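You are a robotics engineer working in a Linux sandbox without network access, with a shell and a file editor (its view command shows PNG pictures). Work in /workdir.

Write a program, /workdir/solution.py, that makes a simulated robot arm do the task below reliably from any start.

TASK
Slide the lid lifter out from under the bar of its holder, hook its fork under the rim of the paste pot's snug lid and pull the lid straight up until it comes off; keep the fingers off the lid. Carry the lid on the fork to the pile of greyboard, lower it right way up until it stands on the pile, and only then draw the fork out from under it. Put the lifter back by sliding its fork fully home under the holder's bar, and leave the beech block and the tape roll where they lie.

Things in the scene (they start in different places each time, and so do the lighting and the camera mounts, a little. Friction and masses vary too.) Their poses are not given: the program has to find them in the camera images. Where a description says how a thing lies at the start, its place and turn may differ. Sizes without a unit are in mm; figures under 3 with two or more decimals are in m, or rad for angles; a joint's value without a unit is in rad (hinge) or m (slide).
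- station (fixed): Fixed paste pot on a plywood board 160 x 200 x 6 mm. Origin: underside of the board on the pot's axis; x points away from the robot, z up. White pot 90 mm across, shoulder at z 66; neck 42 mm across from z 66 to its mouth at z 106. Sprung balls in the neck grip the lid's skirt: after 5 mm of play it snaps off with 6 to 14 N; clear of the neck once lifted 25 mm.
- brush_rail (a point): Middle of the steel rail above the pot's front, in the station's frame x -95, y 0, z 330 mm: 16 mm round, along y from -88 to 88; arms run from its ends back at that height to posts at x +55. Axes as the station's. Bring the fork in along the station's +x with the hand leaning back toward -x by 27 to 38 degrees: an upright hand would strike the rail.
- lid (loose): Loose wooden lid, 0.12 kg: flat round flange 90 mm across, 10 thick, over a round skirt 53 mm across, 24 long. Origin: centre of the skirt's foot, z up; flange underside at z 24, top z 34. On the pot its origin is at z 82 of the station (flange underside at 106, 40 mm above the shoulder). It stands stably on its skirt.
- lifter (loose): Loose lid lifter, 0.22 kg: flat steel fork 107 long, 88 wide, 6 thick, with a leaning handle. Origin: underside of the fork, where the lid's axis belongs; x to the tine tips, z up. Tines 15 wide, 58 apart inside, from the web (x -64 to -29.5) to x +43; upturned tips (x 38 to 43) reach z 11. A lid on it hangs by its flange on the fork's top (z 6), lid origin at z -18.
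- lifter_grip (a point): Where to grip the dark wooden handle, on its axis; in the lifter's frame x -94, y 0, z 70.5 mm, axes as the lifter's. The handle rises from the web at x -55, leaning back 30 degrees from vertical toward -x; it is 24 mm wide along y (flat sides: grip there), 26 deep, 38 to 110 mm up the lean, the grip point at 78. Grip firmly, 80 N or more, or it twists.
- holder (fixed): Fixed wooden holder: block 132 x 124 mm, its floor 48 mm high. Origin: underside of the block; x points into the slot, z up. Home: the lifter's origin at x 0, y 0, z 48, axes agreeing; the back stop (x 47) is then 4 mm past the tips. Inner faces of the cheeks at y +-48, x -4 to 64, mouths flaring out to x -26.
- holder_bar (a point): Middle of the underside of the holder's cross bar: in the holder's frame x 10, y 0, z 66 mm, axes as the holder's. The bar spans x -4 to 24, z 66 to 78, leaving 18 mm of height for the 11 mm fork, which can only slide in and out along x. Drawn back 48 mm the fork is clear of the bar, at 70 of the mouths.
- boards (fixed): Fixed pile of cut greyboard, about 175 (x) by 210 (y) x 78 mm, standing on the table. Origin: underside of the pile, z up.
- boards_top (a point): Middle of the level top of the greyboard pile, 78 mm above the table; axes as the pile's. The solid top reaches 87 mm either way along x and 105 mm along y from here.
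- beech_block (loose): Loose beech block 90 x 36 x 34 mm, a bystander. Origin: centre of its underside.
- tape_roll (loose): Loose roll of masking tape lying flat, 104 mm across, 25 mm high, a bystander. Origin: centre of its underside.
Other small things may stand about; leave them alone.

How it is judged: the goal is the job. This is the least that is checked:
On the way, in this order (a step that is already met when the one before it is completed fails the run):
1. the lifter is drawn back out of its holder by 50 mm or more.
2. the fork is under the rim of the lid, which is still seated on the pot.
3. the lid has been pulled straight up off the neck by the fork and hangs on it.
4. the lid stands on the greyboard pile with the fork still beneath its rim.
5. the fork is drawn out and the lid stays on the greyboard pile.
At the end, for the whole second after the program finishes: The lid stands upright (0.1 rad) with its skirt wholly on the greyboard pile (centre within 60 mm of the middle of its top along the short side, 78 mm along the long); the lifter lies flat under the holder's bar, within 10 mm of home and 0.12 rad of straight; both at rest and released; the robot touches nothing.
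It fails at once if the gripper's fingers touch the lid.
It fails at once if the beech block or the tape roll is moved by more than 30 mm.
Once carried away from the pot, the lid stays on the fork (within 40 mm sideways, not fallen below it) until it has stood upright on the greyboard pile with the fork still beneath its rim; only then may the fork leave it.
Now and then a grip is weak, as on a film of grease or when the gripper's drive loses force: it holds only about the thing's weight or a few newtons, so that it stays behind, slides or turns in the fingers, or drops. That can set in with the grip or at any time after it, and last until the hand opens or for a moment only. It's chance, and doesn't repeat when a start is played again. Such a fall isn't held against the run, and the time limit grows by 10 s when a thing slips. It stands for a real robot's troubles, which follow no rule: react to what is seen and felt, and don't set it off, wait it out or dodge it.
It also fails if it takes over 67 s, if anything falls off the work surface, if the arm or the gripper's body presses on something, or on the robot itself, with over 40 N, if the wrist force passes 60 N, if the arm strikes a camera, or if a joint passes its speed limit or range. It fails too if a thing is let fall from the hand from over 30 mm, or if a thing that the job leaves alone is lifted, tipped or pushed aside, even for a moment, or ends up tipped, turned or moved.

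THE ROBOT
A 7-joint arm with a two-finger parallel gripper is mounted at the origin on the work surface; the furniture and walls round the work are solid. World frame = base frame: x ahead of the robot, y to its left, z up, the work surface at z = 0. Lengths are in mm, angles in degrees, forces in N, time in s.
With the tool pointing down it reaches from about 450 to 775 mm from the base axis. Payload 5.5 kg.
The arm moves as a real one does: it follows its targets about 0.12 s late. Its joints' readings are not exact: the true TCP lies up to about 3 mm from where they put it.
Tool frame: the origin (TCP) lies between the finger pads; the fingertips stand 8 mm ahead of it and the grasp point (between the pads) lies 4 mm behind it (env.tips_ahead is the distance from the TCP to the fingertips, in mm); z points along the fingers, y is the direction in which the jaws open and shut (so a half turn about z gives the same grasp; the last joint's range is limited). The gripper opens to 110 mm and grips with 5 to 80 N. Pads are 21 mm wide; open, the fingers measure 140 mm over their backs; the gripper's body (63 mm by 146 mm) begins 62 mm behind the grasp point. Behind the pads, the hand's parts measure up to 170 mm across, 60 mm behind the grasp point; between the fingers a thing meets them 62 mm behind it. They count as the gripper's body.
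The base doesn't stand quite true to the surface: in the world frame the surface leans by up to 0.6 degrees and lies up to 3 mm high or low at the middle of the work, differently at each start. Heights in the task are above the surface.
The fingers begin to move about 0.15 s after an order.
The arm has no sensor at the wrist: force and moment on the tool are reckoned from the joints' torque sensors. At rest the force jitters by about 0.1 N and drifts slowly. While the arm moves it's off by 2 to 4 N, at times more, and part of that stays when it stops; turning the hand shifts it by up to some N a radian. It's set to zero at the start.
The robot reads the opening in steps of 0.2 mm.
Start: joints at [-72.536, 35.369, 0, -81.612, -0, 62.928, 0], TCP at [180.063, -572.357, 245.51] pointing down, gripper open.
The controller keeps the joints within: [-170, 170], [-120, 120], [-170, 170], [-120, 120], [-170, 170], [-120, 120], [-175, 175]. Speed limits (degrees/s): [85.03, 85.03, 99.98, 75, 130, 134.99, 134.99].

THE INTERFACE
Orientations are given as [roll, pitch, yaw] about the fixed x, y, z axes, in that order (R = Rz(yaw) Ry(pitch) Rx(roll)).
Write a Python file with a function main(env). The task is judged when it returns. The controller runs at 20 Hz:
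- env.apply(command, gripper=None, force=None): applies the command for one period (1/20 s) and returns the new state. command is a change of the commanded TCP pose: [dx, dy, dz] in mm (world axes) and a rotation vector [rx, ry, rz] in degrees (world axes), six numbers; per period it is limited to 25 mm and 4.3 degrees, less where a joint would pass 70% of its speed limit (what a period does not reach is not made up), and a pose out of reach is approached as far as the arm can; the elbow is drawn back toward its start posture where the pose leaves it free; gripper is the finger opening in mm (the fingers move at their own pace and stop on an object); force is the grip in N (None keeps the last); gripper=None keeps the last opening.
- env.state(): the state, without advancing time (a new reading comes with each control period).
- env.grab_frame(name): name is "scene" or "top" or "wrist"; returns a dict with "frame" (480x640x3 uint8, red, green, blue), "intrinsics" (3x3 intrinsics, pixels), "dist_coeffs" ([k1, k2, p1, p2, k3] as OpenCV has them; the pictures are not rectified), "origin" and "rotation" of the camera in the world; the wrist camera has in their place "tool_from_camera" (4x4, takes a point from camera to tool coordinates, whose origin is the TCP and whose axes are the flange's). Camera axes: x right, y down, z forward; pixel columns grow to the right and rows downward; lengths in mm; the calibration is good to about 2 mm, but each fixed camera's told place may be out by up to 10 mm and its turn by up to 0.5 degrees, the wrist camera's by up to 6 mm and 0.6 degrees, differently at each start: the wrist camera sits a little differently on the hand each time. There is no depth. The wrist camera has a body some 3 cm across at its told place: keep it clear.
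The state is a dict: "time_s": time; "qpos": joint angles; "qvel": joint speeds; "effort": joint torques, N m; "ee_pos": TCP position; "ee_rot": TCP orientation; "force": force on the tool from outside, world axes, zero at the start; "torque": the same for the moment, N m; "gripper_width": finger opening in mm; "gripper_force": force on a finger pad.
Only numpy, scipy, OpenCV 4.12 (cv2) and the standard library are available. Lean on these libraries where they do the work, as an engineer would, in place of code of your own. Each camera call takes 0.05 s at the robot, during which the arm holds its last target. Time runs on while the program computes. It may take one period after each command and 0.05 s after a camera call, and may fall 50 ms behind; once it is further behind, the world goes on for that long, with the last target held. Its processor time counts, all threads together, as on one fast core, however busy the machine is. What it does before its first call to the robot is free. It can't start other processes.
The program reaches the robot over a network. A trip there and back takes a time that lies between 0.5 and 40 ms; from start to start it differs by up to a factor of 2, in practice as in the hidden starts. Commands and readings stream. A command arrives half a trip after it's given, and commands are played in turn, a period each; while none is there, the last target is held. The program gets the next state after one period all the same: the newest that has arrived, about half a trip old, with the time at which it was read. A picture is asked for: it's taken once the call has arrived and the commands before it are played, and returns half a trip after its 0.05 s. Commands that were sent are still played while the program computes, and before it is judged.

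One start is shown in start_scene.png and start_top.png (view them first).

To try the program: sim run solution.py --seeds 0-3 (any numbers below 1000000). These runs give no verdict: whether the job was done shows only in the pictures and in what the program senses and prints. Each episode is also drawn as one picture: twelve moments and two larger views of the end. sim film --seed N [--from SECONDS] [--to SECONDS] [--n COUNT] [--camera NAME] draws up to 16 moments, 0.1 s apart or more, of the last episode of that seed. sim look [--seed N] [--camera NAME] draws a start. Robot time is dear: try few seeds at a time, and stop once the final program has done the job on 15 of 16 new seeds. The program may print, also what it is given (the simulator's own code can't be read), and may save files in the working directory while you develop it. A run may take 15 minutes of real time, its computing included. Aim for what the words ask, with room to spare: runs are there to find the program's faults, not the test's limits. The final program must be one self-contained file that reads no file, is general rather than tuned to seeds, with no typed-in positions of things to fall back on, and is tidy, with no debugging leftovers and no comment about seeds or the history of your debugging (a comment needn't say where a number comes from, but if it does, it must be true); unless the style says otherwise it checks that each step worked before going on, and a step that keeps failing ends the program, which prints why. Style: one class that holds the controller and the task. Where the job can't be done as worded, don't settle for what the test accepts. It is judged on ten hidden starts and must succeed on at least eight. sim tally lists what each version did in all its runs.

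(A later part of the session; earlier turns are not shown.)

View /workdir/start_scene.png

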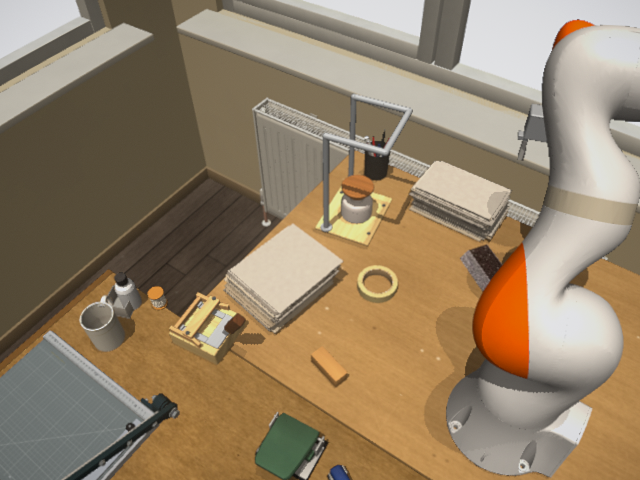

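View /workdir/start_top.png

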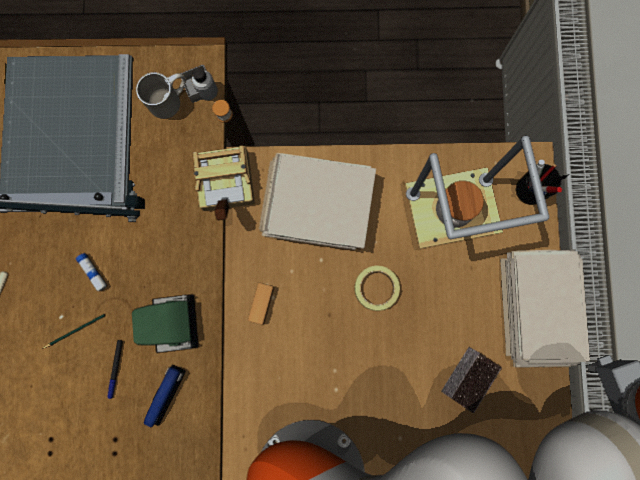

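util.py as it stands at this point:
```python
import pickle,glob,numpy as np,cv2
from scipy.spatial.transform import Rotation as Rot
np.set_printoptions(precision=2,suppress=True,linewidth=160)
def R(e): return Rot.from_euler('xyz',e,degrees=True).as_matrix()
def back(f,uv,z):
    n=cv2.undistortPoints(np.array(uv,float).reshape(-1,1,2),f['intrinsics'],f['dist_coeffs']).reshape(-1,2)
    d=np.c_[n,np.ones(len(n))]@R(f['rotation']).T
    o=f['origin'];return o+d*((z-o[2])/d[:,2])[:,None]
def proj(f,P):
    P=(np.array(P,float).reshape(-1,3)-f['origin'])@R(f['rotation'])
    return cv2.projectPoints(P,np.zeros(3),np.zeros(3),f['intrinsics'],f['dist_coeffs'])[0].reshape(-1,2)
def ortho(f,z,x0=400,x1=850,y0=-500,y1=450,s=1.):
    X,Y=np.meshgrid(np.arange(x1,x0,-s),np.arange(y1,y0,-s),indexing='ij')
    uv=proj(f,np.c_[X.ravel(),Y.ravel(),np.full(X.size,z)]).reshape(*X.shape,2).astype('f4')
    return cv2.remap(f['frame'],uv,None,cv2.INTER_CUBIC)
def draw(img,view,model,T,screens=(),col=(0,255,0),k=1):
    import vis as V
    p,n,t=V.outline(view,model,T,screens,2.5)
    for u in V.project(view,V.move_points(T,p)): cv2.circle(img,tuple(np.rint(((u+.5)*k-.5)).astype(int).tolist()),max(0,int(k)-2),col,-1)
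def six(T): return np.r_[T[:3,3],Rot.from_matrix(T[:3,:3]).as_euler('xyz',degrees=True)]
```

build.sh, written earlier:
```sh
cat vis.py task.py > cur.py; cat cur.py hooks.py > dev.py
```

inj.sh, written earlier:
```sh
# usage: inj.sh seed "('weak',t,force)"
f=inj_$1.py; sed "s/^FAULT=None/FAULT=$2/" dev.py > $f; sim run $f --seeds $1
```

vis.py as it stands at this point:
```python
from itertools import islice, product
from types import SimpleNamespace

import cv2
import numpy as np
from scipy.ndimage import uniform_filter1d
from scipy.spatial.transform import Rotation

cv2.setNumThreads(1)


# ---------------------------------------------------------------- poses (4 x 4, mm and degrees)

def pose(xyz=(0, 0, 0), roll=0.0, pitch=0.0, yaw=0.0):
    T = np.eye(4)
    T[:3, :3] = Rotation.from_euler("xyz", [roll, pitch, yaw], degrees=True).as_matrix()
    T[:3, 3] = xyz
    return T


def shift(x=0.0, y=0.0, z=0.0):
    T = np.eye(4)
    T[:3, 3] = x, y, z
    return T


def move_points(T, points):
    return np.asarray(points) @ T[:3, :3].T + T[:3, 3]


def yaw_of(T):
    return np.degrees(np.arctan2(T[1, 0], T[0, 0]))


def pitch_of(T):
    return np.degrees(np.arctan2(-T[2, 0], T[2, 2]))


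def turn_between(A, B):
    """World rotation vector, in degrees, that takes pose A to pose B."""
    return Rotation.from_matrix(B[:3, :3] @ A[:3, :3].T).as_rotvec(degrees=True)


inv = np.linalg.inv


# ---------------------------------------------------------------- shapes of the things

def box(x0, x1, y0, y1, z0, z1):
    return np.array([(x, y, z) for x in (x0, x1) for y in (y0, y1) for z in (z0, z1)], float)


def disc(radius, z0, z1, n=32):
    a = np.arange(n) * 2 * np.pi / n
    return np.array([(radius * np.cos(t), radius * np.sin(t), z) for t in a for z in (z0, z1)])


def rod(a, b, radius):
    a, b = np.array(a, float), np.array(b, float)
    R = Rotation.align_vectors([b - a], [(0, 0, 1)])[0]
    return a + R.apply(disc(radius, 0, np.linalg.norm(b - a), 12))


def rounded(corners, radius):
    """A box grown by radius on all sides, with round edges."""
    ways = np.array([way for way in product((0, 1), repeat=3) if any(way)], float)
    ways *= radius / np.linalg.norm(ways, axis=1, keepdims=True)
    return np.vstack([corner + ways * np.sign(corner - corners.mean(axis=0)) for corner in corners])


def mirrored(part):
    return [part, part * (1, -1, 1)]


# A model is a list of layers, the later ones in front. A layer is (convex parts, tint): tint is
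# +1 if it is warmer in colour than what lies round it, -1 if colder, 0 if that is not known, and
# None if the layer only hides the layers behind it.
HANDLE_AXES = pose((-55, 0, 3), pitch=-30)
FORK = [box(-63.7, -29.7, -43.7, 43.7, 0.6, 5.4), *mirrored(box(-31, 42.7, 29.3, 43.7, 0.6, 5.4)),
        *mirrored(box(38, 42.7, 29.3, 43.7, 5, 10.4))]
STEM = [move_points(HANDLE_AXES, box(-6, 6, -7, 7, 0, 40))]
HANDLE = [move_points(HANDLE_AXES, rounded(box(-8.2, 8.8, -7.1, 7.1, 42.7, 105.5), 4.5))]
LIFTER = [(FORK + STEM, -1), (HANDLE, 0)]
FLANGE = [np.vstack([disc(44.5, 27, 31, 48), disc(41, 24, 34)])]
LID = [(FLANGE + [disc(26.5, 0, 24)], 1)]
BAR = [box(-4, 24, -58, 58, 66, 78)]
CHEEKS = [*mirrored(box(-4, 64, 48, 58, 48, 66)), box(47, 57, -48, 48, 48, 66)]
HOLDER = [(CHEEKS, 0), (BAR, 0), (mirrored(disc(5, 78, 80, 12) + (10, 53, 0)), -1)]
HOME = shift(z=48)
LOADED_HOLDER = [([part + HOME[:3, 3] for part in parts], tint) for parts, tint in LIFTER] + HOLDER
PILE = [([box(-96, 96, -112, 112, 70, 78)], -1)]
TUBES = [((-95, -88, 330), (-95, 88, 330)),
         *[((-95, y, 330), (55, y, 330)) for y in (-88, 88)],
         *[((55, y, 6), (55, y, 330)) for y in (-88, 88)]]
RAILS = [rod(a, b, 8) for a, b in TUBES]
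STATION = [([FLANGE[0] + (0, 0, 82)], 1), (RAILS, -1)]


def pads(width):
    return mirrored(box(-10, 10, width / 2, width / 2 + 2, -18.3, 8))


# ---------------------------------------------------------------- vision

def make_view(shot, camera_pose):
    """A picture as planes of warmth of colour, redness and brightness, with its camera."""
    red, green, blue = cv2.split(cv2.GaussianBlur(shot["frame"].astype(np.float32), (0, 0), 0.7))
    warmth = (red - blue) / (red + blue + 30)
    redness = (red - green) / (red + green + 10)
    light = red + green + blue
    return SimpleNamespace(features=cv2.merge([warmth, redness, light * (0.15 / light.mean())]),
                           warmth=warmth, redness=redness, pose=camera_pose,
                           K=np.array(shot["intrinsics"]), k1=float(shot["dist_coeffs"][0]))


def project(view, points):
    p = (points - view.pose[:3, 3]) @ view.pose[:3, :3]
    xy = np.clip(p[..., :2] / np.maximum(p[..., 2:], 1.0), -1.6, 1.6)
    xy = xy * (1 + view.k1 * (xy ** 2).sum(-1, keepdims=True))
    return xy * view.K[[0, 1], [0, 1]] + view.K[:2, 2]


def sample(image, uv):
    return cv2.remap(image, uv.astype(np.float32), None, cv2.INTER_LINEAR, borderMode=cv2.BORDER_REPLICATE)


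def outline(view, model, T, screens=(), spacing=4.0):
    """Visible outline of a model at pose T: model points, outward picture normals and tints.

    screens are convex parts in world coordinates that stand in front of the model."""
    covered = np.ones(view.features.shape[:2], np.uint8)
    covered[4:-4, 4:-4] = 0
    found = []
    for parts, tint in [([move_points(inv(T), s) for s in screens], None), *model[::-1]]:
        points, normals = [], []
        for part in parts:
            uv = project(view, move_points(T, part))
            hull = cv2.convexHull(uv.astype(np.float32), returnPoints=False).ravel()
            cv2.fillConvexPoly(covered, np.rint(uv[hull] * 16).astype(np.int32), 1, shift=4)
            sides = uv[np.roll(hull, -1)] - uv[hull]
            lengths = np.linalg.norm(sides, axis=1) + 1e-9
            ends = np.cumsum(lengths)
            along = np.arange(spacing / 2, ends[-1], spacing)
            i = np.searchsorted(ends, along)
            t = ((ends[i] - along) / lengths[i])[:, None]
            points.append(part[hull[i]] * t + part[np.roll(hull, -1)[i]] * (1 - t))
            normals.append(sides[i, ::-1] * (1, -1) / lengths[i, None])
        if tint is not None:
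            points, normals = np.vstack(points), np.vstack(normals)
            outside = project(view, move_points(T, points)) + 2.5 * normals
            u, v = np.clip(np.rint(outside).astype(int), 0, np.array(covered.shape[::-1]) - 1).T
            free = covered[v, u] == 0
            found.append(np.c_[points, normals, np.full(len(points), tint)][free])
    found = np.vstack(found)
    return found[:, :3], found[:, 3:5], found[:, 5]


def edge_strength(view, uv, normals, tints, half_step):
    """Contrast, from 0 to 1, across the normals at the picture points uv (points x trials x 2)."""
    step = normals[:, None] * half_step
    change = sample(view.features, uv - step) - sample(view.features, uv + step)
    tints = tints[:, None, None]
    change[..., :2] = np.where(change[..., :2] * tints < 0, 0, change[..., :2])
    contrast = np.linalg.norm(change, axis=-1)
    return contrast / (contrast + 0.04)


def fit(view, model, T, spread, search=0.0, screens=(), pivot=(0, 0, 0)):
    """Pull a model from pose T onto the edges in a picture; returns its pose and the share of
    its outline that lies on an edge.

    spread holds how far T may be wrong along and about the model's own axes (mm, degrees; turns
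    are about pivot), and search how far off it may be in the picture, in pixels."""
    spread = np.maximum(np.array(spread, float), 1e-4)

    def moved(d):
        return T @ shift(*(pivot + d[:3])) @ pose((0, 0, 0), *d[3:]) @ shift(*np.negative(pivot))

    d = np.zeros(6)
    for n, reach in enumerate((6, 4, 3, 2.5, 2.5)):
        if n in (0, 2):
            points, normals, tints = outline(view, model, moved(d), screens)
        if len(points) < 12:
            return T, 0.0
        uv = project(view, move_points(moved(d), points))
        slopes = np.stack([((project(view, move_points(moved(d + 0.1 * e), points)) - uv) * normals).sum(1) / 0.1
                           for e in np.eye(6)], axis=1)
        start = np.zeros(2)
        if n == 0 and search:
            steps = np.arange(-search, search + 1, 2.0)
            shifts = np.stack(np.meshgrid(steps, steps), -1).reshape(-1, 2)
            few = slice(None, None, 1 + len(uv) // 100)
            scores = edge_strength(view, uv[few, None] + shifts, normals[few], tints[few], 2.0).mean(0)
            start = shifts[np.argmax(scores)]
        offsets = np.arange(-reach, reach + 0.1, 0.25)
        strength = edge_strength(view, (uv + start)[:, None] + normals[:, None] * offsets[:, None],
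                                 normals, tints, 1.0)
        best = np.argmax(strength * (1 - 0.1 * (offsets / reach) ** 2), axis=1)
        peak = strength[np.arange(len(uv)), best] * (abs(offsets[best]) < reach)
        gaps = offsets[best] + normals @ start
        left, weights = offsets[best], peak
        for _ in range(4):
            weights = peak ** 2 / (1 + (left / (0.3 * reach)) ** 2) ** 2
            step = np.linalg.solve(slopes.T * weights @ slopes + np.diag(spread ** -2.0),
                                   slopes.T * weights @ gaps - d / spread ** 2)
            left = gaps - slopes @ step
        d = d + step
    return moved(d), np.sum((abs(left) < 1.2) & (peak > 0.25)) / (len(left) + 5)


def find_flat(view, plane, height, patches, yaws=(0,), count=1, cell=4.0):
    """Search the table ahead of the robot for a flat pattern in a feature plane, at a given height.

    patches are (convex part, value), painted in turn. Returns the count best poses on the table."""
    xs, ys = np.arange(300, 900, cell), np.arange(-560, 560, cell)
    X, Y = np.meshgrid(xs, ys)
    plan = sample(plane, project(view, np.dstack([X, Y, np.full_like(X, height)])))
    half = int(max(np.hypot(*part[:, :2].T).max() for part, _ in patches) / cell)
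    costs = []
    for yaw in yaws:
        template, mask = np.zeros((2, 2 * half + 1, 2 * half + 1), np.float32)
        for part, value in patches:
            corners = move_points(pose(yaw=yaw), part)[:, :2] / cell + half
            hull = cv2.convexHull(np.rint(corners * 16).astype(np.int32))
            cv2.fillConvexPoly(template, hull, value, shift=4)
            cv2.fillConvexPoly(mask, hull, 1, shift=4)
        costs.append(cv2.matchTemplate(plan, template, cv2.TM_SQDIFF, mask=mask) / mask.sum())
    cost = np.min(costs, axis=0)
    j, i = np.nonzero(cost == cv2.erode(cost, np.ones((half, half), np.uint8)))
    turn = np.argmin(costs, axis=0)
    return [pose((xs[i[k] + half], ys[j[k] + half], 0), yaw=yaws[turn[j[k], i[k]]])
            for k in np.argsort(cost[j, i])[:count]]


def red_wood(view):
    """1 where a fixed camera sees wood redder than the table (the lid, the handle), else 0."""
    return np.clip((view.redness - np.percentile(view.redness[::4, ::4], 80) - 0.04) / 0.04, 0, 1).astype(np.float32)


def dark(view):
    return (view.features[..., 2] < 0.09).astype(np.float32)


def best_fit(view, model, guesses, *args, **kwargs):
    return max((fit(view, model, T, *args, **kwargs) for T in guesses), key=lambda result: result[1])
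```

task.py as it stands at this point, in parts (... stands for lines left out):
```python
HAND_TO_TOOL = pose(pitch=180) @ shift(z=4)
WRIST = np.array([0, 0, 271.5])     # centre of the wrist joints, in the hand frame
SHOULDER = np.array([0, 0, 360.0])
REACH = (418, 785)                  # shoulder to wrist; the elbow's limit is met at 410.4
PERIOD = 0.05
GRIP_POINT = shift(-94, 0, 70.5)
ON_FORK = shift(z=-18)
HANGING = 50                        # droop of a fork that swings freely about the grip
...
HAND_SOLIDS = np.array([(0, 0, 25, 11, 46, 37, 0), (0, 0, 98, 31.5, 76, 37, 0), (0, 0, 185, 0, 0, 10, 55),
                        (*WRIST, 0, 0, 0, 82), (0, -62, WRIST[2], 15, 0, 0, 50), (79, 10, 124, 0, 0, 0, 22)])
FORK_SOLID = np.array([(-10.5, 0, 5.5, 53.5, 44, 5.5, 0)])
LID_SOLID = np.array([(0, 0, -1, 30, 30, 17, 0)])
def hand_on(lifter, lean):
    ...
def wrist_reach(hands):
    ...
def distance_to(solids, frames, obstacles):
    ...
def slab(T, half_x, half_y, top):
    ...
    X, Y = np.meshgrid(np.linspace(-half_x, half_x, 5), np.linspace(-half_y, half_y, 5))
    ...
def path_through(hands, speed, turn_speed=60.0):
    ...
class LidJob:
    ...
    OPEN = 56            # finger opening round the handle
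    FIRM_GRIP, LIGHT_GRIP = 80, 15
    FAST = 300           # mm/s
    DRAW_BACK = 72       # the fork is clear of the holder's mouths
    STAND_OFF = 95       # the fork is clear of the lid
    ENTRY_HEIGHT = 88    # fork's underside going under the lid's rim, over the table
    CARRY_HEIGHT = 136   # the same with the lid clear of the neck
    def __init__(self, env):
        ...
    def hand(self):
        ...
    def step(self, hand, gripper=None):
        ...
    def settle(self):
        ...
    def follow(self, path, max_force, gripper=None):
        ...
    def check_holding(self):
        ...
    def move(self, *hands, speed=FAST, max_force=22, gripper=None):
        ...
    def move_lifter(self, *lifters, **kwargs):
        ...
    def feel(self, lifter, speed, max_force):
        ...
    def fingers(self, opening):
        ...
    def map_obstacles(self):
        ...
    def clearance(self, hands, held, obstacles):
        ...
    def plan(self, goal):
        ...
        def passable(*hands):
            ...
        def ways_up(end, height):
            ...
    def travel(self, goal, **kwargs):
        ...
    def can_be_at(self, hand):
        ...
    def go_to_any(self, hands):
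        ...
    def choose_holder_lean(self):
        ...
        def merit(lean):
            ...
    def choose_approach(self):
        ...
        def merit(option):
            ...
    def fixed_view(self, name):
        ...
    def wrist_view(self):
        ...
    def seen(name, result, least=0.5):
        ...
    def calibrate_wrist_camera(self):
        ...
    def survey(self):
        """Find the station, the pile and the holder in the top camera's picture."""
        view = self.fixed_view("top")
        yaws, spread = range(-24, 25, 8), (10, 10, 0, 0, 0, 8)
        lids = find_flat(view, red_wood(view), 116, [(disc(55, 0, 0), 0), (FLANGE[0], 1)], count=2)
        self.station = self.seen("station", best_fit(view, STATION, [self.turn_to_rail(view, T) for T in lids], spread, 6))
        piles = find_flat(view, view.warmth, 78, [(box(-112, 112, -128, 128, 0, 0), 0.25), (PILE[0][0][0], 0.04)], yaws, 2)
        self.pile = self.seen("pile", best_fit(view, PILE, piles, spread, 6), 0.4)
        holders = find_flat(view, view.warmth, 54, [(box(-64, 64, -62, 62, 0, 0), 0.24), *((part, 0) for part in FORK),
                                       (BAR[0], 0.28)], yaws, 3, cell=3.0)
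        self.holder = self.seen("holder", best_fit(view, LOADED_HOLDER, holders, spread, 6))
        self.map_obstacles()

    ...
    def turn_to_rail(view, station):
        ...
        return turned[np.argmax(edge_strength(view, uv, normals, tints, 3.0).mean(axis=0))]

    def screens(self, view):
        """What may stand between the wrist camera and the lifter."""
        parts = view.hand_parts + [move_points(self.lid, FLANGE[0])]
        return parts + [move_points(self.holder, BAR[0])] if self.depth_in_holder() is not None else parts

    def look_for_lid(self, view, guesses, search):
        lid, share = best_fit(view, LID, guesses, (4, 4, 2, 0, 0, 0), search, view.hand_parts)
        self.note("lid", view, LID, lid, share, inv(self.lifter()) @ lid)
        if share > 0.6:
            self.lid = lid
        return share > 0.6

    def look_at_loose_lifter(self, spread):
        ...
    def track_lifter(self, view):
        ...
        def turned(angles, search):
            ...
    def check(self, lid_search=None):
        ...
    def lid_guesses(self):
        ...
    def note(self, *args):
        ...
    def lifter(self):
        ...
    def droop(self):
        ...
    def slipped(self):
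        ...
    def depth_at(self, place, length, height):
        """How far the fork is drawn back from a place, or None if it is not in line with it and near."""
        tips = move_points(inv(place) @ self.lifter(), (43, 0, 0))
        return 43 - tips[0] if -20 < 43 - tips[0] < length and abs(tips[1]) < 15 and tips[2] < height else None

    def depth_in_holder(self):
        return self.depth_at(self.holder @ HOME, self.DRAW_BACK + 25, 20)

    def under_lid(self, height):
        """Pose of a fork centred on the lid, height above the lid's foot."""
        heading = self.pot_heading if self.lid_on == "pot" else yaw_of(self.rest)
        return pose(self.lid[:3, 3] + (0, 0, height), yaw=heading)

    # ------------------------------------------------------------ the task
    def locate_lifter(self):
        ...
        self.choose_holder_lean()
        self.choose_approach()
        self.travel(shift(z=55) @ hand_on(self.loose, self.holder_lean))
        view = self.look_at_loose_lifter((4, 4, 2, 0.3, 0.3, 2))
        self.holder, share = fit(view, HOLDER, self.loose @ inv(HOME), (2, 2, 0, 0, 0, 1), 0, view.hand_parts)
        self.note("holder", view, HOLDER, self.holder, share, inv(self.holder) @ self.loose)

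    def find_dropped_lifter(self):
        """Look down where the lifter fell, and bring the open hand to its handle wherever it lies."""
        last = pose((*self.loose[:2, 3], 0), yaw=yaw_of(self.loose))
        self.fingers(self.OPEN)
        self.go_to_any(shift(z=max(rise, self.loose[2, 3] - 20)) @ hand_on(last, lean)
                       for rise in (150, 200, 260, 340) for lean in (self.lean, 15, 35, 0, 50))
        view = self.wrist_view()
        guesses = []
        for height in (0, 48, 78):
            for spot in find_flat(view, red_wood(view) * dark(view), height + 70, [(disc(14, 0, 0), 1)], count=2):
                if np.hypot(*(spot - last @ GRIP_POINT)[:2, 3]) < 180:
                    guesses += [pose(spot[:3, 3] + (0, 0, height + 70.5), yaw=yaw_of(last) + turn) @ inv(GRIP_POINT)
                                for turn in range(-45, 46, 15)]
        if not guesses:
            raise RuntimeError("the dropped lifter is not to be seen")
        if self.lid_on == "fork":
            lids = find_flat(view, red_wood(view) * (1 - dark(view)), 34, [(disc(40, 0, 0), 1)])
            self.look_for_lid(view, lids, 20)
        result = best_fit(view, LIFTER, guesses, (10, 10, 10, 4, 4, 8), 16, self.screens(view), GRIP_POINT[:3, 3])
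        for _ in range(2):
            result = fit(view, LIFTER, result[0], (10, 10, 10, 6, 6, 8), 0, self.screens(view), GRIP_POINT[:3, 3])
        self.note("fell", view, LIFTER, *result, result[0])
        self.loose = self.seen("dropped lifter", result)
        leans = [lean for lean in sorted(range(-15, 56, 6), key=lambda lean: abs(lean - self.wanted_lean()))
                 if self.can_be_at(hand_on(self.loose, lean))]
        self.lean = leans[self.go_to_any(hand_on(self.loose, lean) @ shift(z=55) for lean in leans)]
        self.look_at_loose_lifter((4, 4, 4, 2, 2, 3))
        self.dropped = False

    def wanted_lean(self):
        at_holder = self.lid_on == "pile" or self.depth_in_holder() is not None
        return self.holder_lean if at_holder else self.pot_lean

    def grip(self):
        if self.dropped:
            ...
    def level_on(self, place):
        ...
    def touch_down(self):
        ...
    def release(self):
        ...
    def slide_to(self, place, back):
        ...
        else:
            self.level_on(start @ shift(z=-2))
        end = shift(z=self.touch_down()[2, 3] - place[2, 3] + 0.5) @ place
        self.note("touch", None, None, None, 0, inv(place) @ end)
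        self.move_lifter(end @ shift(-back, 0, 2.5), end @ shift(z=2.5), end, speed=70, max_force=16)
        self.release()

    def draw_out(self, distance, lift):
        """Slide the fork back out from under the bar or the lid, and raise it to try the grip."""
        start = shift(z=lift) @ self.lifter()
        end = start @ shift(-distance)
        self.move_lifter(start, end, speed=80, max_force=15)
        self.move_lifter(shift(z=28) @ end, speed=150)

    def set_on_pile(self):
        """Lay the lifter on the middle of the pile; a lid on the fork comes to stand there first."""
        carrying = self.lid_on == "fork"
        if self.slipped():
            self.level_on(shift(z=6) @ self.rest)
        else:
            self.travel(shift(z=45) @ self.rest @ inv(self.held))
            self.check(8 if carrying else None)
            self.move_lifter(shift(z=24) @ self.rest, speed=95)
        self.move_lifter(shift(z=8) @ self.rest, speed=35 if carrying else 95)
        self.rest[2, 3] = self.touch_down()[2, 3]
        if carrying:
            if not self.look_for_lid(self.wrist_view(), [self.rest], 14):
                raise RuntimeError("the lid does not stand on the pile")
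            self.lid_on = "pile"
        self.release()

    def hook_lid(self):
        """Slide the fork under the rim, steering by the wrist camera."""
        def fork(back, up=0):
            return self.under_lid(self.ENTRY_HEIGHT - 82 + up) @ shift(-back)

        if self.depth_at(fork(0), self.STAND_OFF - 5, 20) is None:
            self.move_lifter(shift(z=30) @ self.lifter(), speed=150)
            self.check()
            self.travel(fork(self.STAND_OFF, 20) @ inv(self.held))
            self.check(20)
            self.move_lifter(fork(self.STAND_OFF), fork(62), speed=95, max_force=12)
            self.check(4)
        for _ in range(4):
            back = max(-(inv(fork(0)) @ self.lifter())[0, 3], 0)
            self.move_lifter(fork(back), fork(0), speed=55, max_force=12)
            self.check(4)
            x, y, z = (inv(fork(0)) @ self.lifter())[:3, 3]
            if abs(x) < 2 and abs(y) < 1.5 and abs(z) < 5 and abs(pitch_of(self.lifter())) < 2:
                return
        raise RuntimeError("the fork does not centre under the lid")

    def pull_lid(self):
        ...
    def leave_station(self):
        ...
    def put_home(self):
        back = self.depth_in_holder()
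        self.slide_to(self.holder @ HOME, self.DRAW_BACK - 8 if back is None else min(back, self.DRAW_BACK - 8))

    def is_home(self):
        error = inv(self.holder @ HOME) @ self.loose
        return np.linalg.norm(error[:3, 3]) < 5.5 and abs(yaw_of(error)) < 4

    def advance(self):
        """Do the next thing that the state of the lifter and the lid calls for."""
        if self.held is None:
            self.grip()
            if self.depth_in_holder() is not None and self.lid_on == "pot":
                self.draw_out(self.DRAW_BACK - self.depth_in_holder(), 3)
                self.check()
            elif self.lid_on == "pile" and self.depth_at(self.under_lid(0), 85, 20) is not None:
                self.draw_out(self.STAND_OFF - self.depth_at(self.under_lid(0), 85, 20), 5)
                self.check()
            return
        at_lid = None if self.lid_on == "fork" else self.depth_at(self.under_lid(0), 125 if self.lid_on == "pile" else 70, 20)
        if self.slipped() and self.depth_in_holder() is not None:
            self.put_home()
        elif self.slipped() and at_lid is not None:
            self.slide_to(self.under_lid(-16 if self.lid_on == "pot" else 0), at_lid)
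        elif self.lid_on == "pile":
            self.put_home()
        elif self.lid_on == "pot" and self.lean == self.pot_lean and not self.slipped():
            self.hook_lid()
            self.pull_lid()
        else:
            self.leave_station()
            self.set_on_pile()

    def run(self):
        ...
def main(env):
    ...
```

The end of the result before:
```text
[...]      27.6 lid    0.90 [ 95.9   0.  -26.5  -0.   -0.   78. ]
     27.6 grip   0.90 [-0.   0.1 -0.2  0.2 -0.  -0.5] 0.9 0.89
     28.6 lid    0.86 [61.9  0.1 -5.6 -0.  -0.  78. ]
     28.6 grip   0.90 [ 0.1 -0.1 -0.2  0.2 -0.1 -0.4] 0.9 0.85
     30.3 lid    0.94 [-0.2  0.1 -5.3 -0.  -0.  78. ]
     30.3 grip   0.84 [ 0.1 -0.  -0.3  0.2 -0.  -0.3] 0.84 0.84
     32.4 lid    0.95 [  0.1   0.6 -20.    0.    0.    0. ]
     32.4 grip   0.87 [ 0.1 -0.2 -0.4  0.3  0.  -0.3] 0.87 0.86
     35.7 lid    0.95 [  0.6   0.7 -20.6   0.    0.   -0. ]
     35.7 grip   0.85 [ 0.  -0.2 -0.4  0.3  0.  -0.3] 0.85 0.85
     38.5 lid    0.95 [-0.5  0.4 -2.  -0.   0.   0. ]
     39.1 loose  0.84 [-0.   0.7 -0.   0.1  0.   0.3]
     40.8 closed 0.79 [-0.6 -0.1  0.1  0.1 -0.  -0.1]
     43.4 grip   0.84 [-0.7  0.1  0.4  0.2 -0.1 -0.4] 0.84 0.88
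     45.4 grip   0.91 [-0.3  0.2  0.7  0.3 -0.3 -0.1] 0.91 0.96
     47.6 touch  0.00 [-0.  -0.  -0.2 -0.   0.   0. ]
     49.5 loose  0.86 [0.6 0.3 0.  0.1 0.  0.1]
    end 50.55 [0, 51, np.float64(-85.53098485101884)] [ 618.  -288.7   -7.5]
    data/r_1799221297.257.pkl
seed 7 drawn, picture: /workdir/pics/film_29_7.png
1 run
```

```bash
cd /workdir; (sh inj.sh 7 "('drop',15.7,.3)" > o1 &  sh inj.sh 9 "('drop',25.2,.3)" > o2 & sh inj.sh 6 "('drop',9.7,.3)" > o3; wait); for o in o1 o2 o3; do head -2 $o; sed -n '/INJECT/,$p' $o; done
```

```text
seed 7: ran (21.55 s, 0.23 s of it while the program computed)
  peaks (forces smoothed over 0.04 s; joint_speed as a share of its limit): {'wrist_N': 13.9, 'joint_speed': 0.68}
    INJECT ('drop', 15.7, 0.3) 15.7417
    16.6 s: the lifter has left the fingers
    18.0 s: the dropped lifter is not to be seen
    19.0 s: the dropped lifter is not to be seen
    20.0 s: the dropped lifter is not to be seen
    Traceback (most recent call last):
      File "/workdir/inj_7.py", line 821, in run
        self.advance()
        ~~~~~~~~~~~~^^
      File "/workdir/inj_7.py", line 792, in advance
        self.grip()
        ~~~~~~~~~^^
      File "/workdir/inj_7.py", line 663, in grip
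        self.find_dropped_lifter()
        ~~~~~~~~~~~~~~~~~~~~~~~~^^
      File "/workdir/inj_7.py", line 642, in find_dropped_lifter
        raise RuntimeError("the dropped lifter is not to be seen")
    RuntimeError: the dropped lifter is not to be seen
    end 19.975 [0, 51, np.float64(-85.53098485101884)] [ 618.  -288.7   -7.5]
    data/r_1799221475.477.pkl
seed 7 drawn, picture: /workdir/pics/film_32_7.png
1 run
seed 9: ran (31.2 s, 0.59 s of it while the program computed)
  peaks (forces smoothed over 0.04 s; joint_speed as a share of its limit): {'wrist_N': 25.65, 'joint_speed': 0.66}
    INJECT ('drop', 25.2, 0.3) 25.2167
    26.0 s: the lifter has left the fingers
     27.3 lid    0.15 [  31.6    9.5 -120.9    0.    -0.    47. ]
     27.3 fell   0.22 [546.9 118.4  -4.4  -0.1   1.4 -61.1]
    27.3 s: the dropped lifter cannot be made out in the picture
     28.4 lid    0.15 [  31.6    9.5 -120.9    0.    -0.    47. ]
     28.4 fell   0.27 [532.4 120.4  -0.6  -0.4   1.3 -78.3]
    28.4 s: the dropped lifter cannot be made out in the picture
     29.5 lid    0.18 [  31.     9.2 -121.     0.    -0.    47. ]
     29.5 fell   0.24 [547.2 119.2  -5.7  -0.1   1.8 -63. ]
    29.5 s: the dropped lifter cannot be made out in the picture
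    Traceback (most recent call last):
      File "/workdir/inj_9.py", line 792, in advance
        self.grip()
        ~~~~~~~~~^^
      File "/workdir/inj_9.py", line 663, in grip
        self.find_dropped_lifter()
        ~~~~~~~~~~~~~~~~~~~~~~~~^^
      File "/workdir/inj_9.py", line 650, in find_dropped_lifter
        self.loose = self.seen("dropped lifter", result)
                     ~~~~~~~~~^^^^^^^^^^^^^^^^^^^^^^^^^^
      File "/workdir/inj_9.py", line 496, in seen
        raise RuntimeError(f"the {name} cannot be made out in the picture")
    RuntimeError: the dropped lifter cannot be made out in the picture
    end 29.525 [-5, 51, np.float64(-70.40199054554377)] [ 631.6 -261.9    7.6]
    data/r_1799221504.155.pkl
seed 9 drawn, picture: /workdir/pics/film_30_9.png
1 run
seed 6: ran (16.09 s, 0.82 s of it while the program computed)
  peaks (forces smoothed over 0.04 s; joint_speed as a share of its limit): {'wrist_N': 3.62, 'joint_speed': 0.52}
    INJECT ('drop', 9.7, 0.3) 9.75
    10.6 s: the lifter has left the fingers
     11.9 fell   0.40 [614.5 107.8  39.3   3.9   1.5 -12.4]
    11.9 s: the dropped lifter cannot be made out in the picture
     13.1 fell   0.40 [613.5 107.8  39.2   3.1   2.9 -11.5]
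    13.1 s: the dropped lifter cannot be made out in the picture
     14.3 fell   0.43 [610.6  99.3  74.1  -3.9  -0.1  -7.7]
    14.3 s: the dropped lifter cannot be made out in the picture
    Traceback (most recent call last):
      File "/workdir/inj_6.py", line 792, in advance
        self.grip()
        ~~~~~~~~~^^
      File "/workdir/inj_6.py", line 663, in grip
        self.find_dropped_lifter()
        ~~~~~~~~~~~~~~~~~~~~~~~~^^
      File "/workdir/inj_6.py", line 650, in find_dropped_lifter
        self.loose = self.seen("dropped lifter", result)
                     ~~~~~~~~~^^^^^^^^^^^^^^^^^^^^^^^^^^
      File "/workdir/inj_6.py", line 496, in seen
        raise RuntimeError(f"the {name} cannot be made out in the picture")
    RuntimeError: the dropped lifter cannot be made out in the picture
    end 14.3167 [20, 51, np.float64(-81.35306842335835)] [ 586.6 -340.5   -3.4]
    data/r_1799221466.278.pkl
seed 6 drawn, picture: /workdir/pics/film_31_6.png
1 run
```

```bash
cd /workdir; cat > last.py <<'E'
from util import *
import sys
rows=[]
for f in sys.argv[1:]:
  log,shots,notes=pickle.load(open(glob.glob(f'data/r_*{f}.pkl')[0],'rb'))
  rows.append(np.hstack([s[1]['frame'] for s in shots[-3:]]))
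cv2.imwrite('m.png',np.vstack(rows)[...,::-1])
E
python3 last.py 75.477 04.155 66.278
```

View /workdir/m.png

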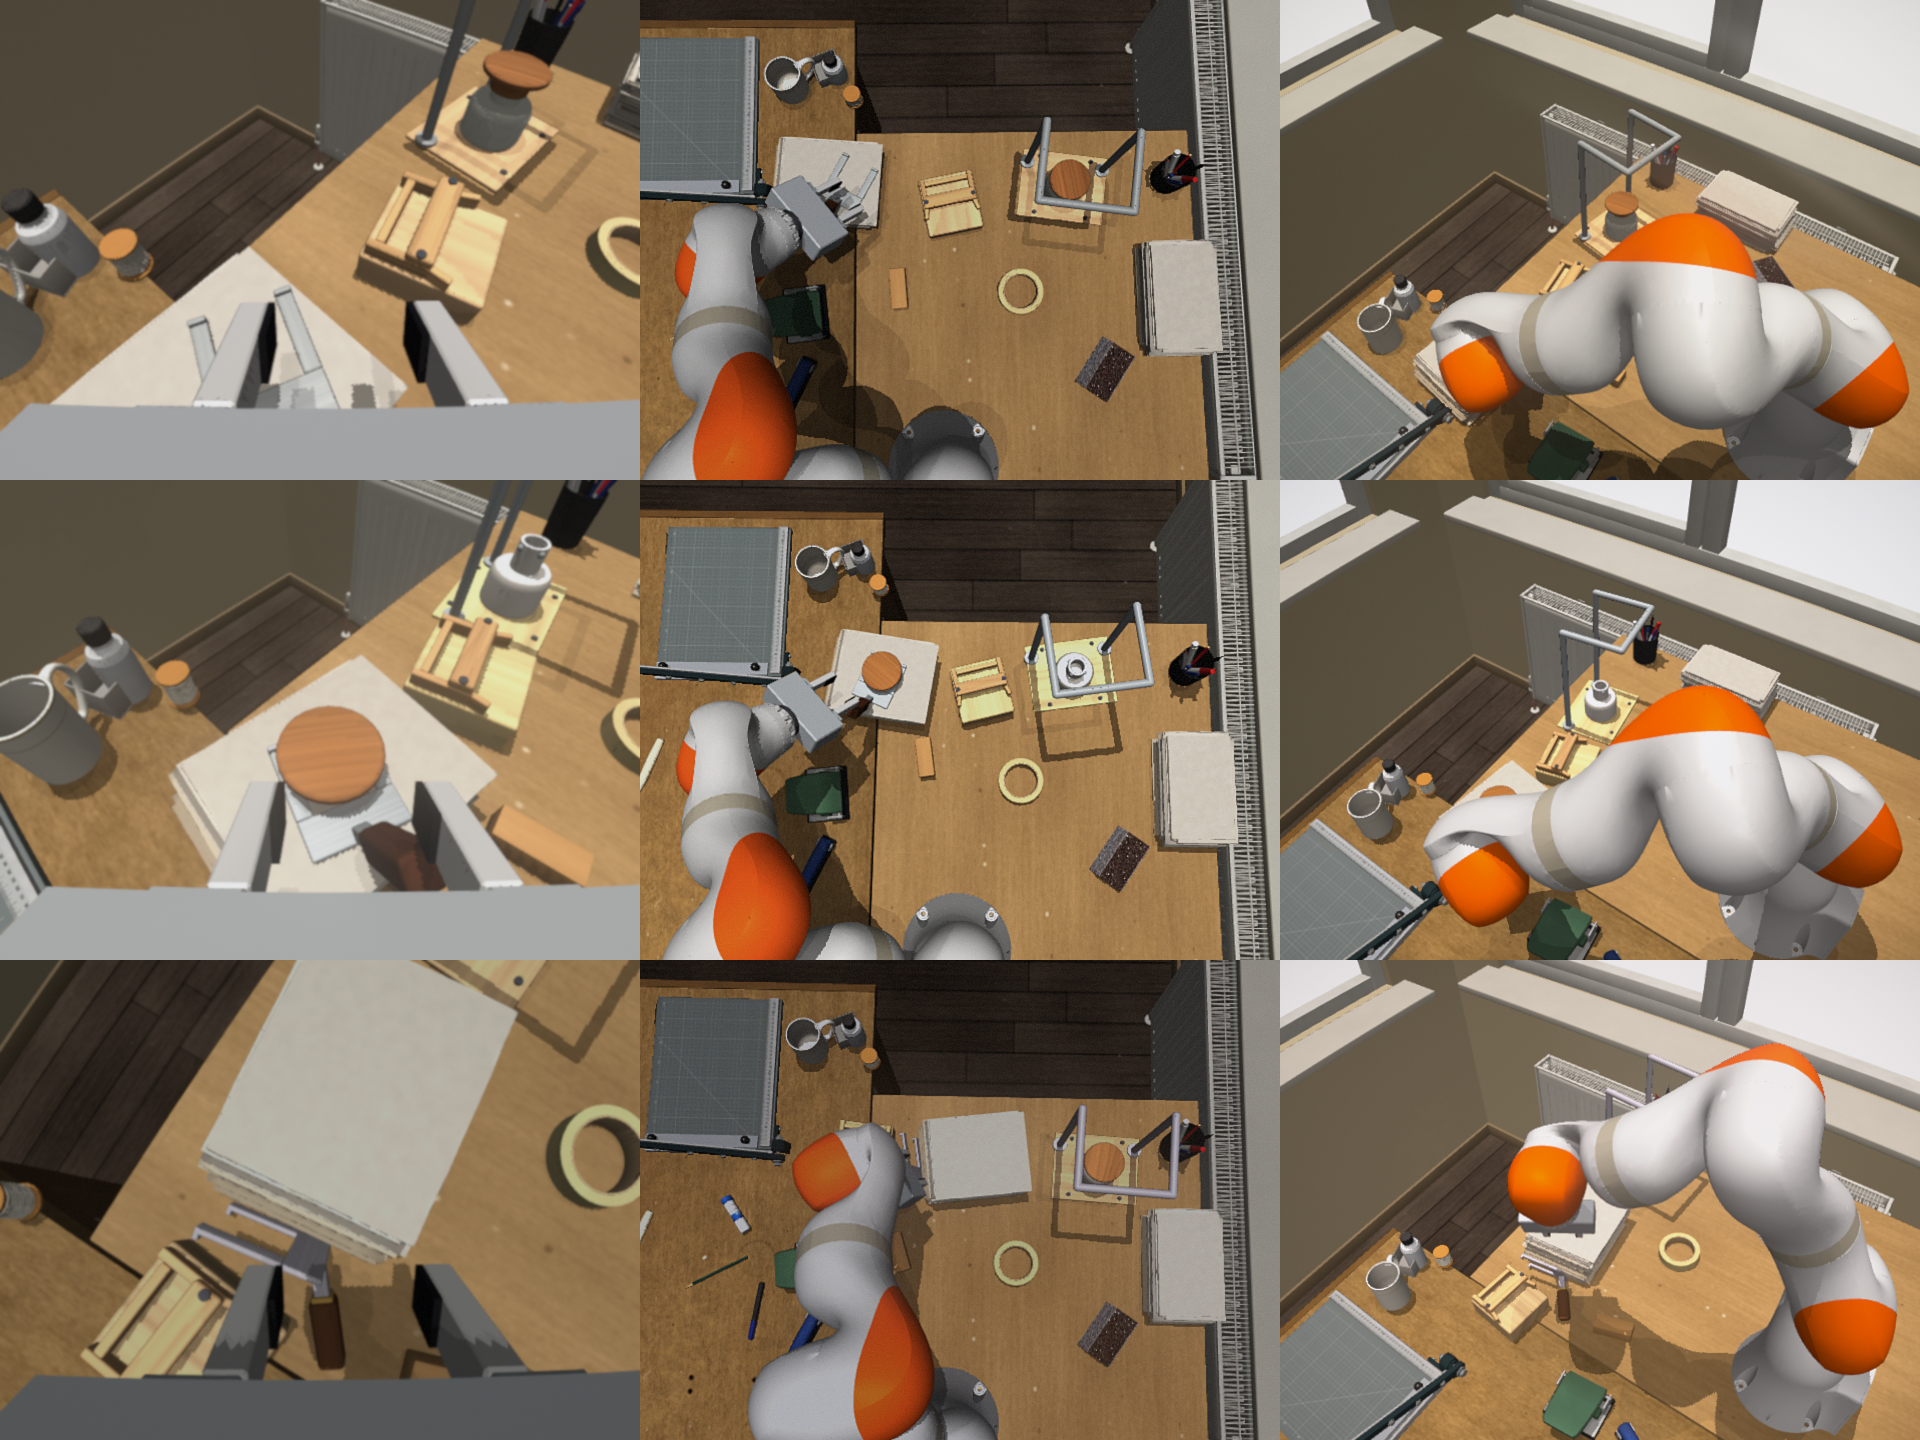

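```bash
cd /workdir; python3 - <<'E'
s=open('vis.py').read()
a=s.index("def red_wood");b=s.index("def best_fit")
s=s[:a]+'''def blob_centres(view, mask, height):
    """Where the rays through the largest blobs of a mask meet a level plane."""
    mask = cv2.morphologyEx(mask.astype(np.uint8), cv2.MORPH_OPEN, np.ones((7, 7), np.uint8))
    _, _, stats, centres = cv2.connectedComponentsWithStats(mask)
    centres = centres[1 + np.argsort(-stats[1:, cv2.CC_STAT_AREA])[:4]]
    rays = np.c_[centres, np.ones(len(centres))] @ (view.pose[:3, :3] @ inv(view.K)).T
    return view.pose[:3, 3] + rays * (height - view.pose[2, 3]) / rays[:, 2:]


'''+s[b:]
s=s.replace('''    return max((fit(view, model, T, *args, **kwargs) for T in guesses), key=lambda result: result[1])''','''    return max((fit(view, model, T, *args, **kwargs) for T in guesses), key=share_of, default=(np.eye(4), 0.0))''')
s=s.replace("inv = np.linalg.inv\n","inv = np.linalg.inv\nshare_of = itemgetter(1)\n").replace("from types","from operator import itemgetter\nfrom types")
open('vis.py','w').write(s)
s=open('task.py').read()
s=s.replace("key=lambda result: result[1]","key=share_of")
s=s.replace('''        lids = find_flat(view, red_wood(view), 116,''','''        self.red_level = np.percentile(view.redness[::4, ::4], 80) + 0.06
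        lids = find_flat(view, np.float32(view.redness > self.red_level), 116,''')
a=s.index("    def find_dropped_lifter");b=s.index("    def wanted_lean")
s=s[:a]+'''    def search_for_lifter(self):
        """Try upright poses of the lifter, and of a lid it carried, at the red-brown blobs in the wrist picture."""
        view = self.wrist_view()
        red, heading, handles, lids = view.redness > self.red_level, yaw_of(self.loose), [], []
        for height in (0, 50, 76):
            for found, above in ((handles, GRIP_POINT[2, 3]), (lids, 30)):
                found += [spot for spot in blob_centres(view, red, height + above)
                          if np.hypot(*(spot - (self.loose @ shift(-50))[:3, 3])[:2]) < 190]
        if self.lid_on == "fork":
            self.look_for_lid(view, [shift(*spot) @ shift(z=-30) for spot in lids], 14, height_spread=10)
        guesses = [pose(spot, yaw=heading + turn) @ inv(GRIP_POINT) for spot in handles for turn in range(-36, 37, 12)
                   if np.hypot(*(spot - self.lid[:3, 3])[:2]) > 55]
        screens, pivot = self.screens(view), GRIP_POINT[:3, 3]
        result = best_fit(view, LIFTER, guesses, (10, 10, 10, 3, 3, 8), 20, screens, pivot)
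        for _ in range(3):
            result = fit(view, LIFTER, result[0], (10, 10, 10, 6, 6, 8), 0, screens, pivot)
        self.note("fell", view, LIFTER, *result, result[0])
        return result

    def approach_dropped_lifter(self):
        """Find the lifter where it fell, and bring the open hand over its handle."""
        self.fingers(100)
        behind = pose((*self.loose[:2, 3], max(self.loose[2, 3], 140) + 40), yaw=yaw_of(self.loose)) @ shift(-40)
        self.go_to_any(hand_on(behind @ shift(x, 0, z), lean)
                       for x, z in ((0, 0), (-70, 0), (0, 90), (0, 200)) for lean in (15, 0, 30, 45))
        self.loose = self.seen("dropped lifter", self.search_for_lifter(), 0.6)
        if self.lid_on == "fork" and np.hypot(*(inv(self.loose) @ self.lid)[:2, 3]) > 10:
            raise RuntimeError("the lid has fallen off the fork")
        self.fingers(self.OPEN)
        wanted = self.wanted_lean()
        leans = [lean for lean in sorted([wanted, *range(-15, 56, 5)], key=lambda lean: abs(lean - wanted))
                 if self.can_be_at(hand_on(self.loose, lean))]
        self.lean = leans[self.go_to_any(hand_on(self.loose, lean) @ shift(z=55) for lean in leans)]
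        self.look_at_loose_lifter((4, 4, 4, 2, 2, 3))
        self.dropped = False

'''+s[b:]
s=s.replace("self.find_dropped_lifter()","self.approach_dropped_lifter()")
s=s.replace('''guesses, search):
        lid, share = best_fit(view, LID, guesses, (4, 4, 2, 0, 0, 0)''','''guesses, search, height_spread=2):
        lid, share = best_fit(view, LID, guesses, (4, 4, height_spread, 0, 0, 0)''')
s=s.replace('''            self.move_lifter(shift(z=30) @ self.lifter(), speed=150)
            self.check()
            self.travel(fork''','''            self.travel(fork''')
a=s.index("    def advance");b=s.index("    def run(")
s=s[:a]+'''    def take_lifter(self):
        """Grip the lifter, bring it out from under the bar or the set-down lid, and see that the grip holds."""
        self.grip()
        in_holder, at_lid = self.depth_in_holder(), self.depth_at_lid()
        if in_holder is not None and self.lid_on == "pile":
            return
        if at_lid is not None and self.lid_on == "pot":
            return
        if in_holder is not None:
            self.draw_back(self.DRAW_BACK - in_holder, 3)
        elif at_lid is not None:
            self.draw_back(self.STAND_OFF - at_lid, 5)
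        self.move_lifter(shift(z=max(28, 76 - self.lifter()[2, 3])) @ self.lifter(), speed=150)
        self.check()

    def advance(self):
        """Do the next thing that the state of the lifter and the lid calls for."""
        if self.held is None:
            self.take_lifter()
        elif self.slipped() and self.depth_in_holder() is not None:
            self.put_home()
        elif self.slipped() and self.depth_at_lid() is not None:
            self.slide_to(self.under_lid(SHOULDER_BELOW_LID if self.lid_on == "pot" else 0), self.depth_at_lid())
        elif self.lid_on == "pile":
            self.put_home()
        elif self.lid_on == "pot" and self.lean == self.pot_lean and not self.slipped():
            self.hook_lid()
            self.pull_lid()
        else:
            self.leave_station()
            self.set_on_pile()

'''.replace("SHOULDER_BELOW_LID","66 - 82")+s[b:]
a=s.index("    def draw_out");b=s.index("    def set_on_pile")
s=s[:a]+'''    def draw_back(self, distance, lift):
        start = shift(z=lift) @ self.lifter()
        self.move_lifter(start, start @ shift(-distance), speed=80, max_force=15)

'''+s[b:]
s=s.replace('''    def under_lid(self''','''    def depth_at_lid(self):
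        """The same for a standing lid, as long as the pot's shoulder or the pile is under the tips."""
        if self.lid_on == "fork":
            return None
        return self.depth_at(self.under_lid(0), 70 if self.lid_on == "pot" else 125, 20)

    def under_lid(self''')
s=s.replace("if self.depth_at(fork(0), self.STAND_OFF - 5, 20) is None:","if self.depth_at_lid() is None:")
s=s.replace("max(28, 76 - self","max(28, 106 - self").replace('''        self.move_lifter(shift(z=max(28, 106 - self.lifter()[2, 3])) @ self.lifter(), speed=150)''','''        rise = 28 if in_holder is not None else max(28, 106 - self.lifter()[2, 3])
        self.move_lifter(shift(z=rise) @ self.lifter(), speed=150)''')
open('task.py','w').write(s)
E
sh build.sh; (sh inj.sh 7 "('drop',15.7,.3)" > o1 &  sh inj.sh 9 "('drop',25.2,.3)" > o2 & sh inj.sh 6 "('weak',20.2,5)" > o3 & sh inj.sh 8 "('weak',21.5,5)" > o4; wait); for o in o1 o2 o3 o4; do head -2 $o; sed -n '/INJECT/,$p' $o; done
```

```text
seed 7: ran (24.85 s, 0.44 s of it while the program computed)
  peaks (forces smoothed over 0.04 s; joint_speed as a share of its limit): {'wrist_N': 13.95, 'joint_speed': 0.68}
    INJECT ('drop', 15.7, 0.3) 15.75
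    16.4 s: the hand met something on its way
     16.4 grip   0.62 [ 0.9 -0.8 -0.6 -0.2 16.2 -0.6] 0.04 0.62
     20.4 loose  0.28 [-2.3  3.8 -0.   0.  -0.   0.1]
    20.4 s: the lifter cannot be made out in the picture
    21.9 s: the fingers did not close on the handle
    23.3 s: the fingers did not close on the handle
    Traceback (most recent call last):
      File "/workdir/inj_7.py", line 840, in run
        self.advance()
        ~~~~~~~~~~~~^^
      File "/workdir/inj_7.py", line 819, in advance
        self.take_lifter()
        ~~~~~~~~~~~~~~~~^^
      File "/workdir/inj_7.py", line 802, in take_lifter
        self.grip()
        ~~~~~~~~~^^
      File "/workdir/inj_7.py", line 686, in grip
        raise RuntimeError("the fingers did not close on the handle")
    RuntimeError: the fingers did not close on the handle
    end 23.3417 [0, 51, np.float64(-85.53097619373074)] [ 618.  -288.7   -7.5]
    data/r_1799221617.914.pkl
seed 7 drawn, picture: /workdir/pics/film_36_7.png
1 run
seed 9: ran (31.49 s, 0.23 s of it while the program computed)
  peaks (forces smoothed over 0.04 s; joint_speed as a share of its limit): {'wrist_N': 15.1, 'joint_speed': 0.66}
    INJECT ('drop', 25.2, 0.3) 25.225
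    26.0 s: the lifter has left the fingers
     28.0 lid    0.00 [-288.8 -564.  -121.2    0.    -0.    47. ]
     28.0 fell   0.00 [0. 0. 0. 0. 0. 0.]
    28.0 s: the dropped lifter cannot be made out in the picture
     28.9 lid    0.00 [-288.8 -564.  -121.2    0.    -0.    47. ]
     28.9 fell   0.00 [0. 0. 0. 0. 0. 0.]
    28.9 s: the dropped lifter cannot be made out in the picture
     29.9 lid    0.00 [-288.8 -564.  -121.2    0.    -0.    47. ]
     29.9 fell   0.00 [0. 0. 0. 0. 0. 0.]
    29.9 s: the dropped lifter cannot be made out in the picture
    Traceback (most recent call last):
      File "/workdir/inj_9.py", line 802, in take_lifter
        self.grip()
        ~~~~~~~~~^^
      File "/workdir/inj_9.py", line 679, in grip
        self.approach_dropped_lifter()
        ~~~~~~~~~~~~~~~~~~~~~~~~~~~~^^
      File "/workdir/inj_9.py", line 662, in approach_dropped_lifter
        self.loose = self.seen("dropped lifter", self.search_for_lifter(), 0.6)
                     ~~~~~~~~~^^^^^^^^^^^^^^^^^^^^^^^^^^^^^^^^^^^^^^^^^^^^^^^^^
      File "/workdir/inj_9.py", line 498, in seen
        raise RuntimeError(f"the {name} cannot be made out in the picture")
    RuntimeError: the dropped lifter cannot be made out in the picture
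    end 29.9167 [-5, 51, np.float64(-70.41369897472661)] [ 631.6 -261.9    7.6]
    data/r_1799221630.191.pkl
seed 9 drawn, picture: /workdir/pics/film_33_9.png
1 run
seed 6: ran (35.85 s, 0.47 s of it while the program computed)
  peaks (forces smoothed over 0.04 s; joint_speed as a share of its limit): {'wrist_N': 15.63, 'joint_speed': 0.57}
    INJECT ('weak', 20.2, 5) 20.2333
     21.9 lid    0.78 [  0.2   0.4 -53.4  -0.   -0.   78.1]
     21.9 grip   0.77 [-2.7 -0.3 -0.2  0.2 24.3  0.2] 0.08 0.77
    21.9 s: the lifter has slipped in the fingers
    26.2 s: the fork does not meet the surface
     26.2 grip   0.86 [-0.6  0.  -3.  -0.1 -9.8  0.2] 0.31 0.86
    30.0 s: the fork does not meet the surface
     30.0 grip   0.65 [-1.5  0.4 -1.1 -0.2 -8.3  0. ] 0.29 0.65
     33.0 touch  0.00 [ 0.   0.  -8.9  0.   0.   0. ]
     34.3 loose  0.28 [-2.  -1.3 -0.  -0.  -0.   1.2]
    34.3 s: the lifter cannot be made out in the picture
    Traceback (most recent call last):
      File "/workdir/inj_6.py", line 732, in slide_to
        self.release()
        ~~~~~~~~~~~~^^
      File "/workdir/inj_6.py", line 717, in release
        self.look_at_loose_lifter((3, 3, 0.3, 0.2, 0.2, 2))
        ~~~~~~~~~~~~~~~~~~~~~~~~~^^^^^^^^^^^^^^^^^^^^^^^^^^
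      File "/workdir/inj_6.py", line 546, in look_at_loose_lifter
        self.loose = self.seen("lifter", result)
                     ~~~~~~~~~^^^^^^^^^^^^^^^^^^
      File "/workdir/inj_6.py", line 498, in seen
        raise RuntimeError(f"the {name} cannot be made out in the picture")
    RuntimeError: the lifter cannot be made out in the picture
    end 34.3 [20, 51, np.float64(-81.3487092063482)] [ 586.7 -340.6   -3.3]
    data/r_1799221643.275.pkl
seed 6 drawn, picture: /workdir/pics/film_34_6.png
1 run
seed 8: ran (33.78 s, 0.53 s of it while the program computed)
  peaks (forces smoothed over 0.04 s; joint_speed as a share of its limit): {'wrist_N': 20.16, 'joint_speed': 0.64}
    INJECT ('weak', 21.5, 5) 21.525
     23.9 lid    0.26 [215.9 166.5  -5.8   0.   -0.   30.2]
     23.9 grip   0.91 [ 0.2 -0.  -3.2  0.1 21.3 -0.3] 0.02 0.91
     23.9 lid    0.26 [222.  166.1 100.7  -9.7 -16.2  31.5]
    23.9 s: the lifter has slipped in the fingers
     27.4 lid    0.20 [-9.9  0.1 -1.1 -0.   0.   0. ]
    27.4 s: the lid does not stand on the pile
     27.4 grip   0.95 [ 2.  -0.5 -5.8  0.  -1.1 -0.1] 0.77 0.95
     28.3 lid    0.24 [213.9 170.   -8.6   0.   -0.   30.2]
     28.3 grip   0.89 [ 0.2 -0.3 -6.   0.  20.3 -0.2] 0.01 0.89
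     28.3 lid    0.21 [225.  167.5 110.6 -11.1 -18.3  32. ]
    28.3 s: the lifter has slipped in the fingers
     32.2 lid    0.21 [-10.7   0.7  -1.2  -0.   -0.    0. ]
    32.2 s: the lid does not stand on the pile
    Traceback (most recent call last):
      File "/workdir/inj_8.py", line 882, in main
        try: j.run()
             ~~~~~^^
      File "/workdir/inj_8.py", line 840, in run
        self.advance()
        ~~~~~~~~~~~~^^
      File "/workdir/inj_8.py", line 831, in advance
        self.set_on_pile()
        ~~~~~~~~~~~~~~~~^^
      File "/workdir/inj_8.py", line 751, in set_on_pile
        raise RuntimeError("the lid does not stand on the pile")
    RuntimeError: the lid does not stand on the pile
    end 32.2333 [20, 51, np.float64(86.12998595650963)] [616.  230.9   8.1]
    data/r_1799221649.036.pkl
seed 8 drawn, picture: /workdir/pics/film_35_8.png
1 run
```

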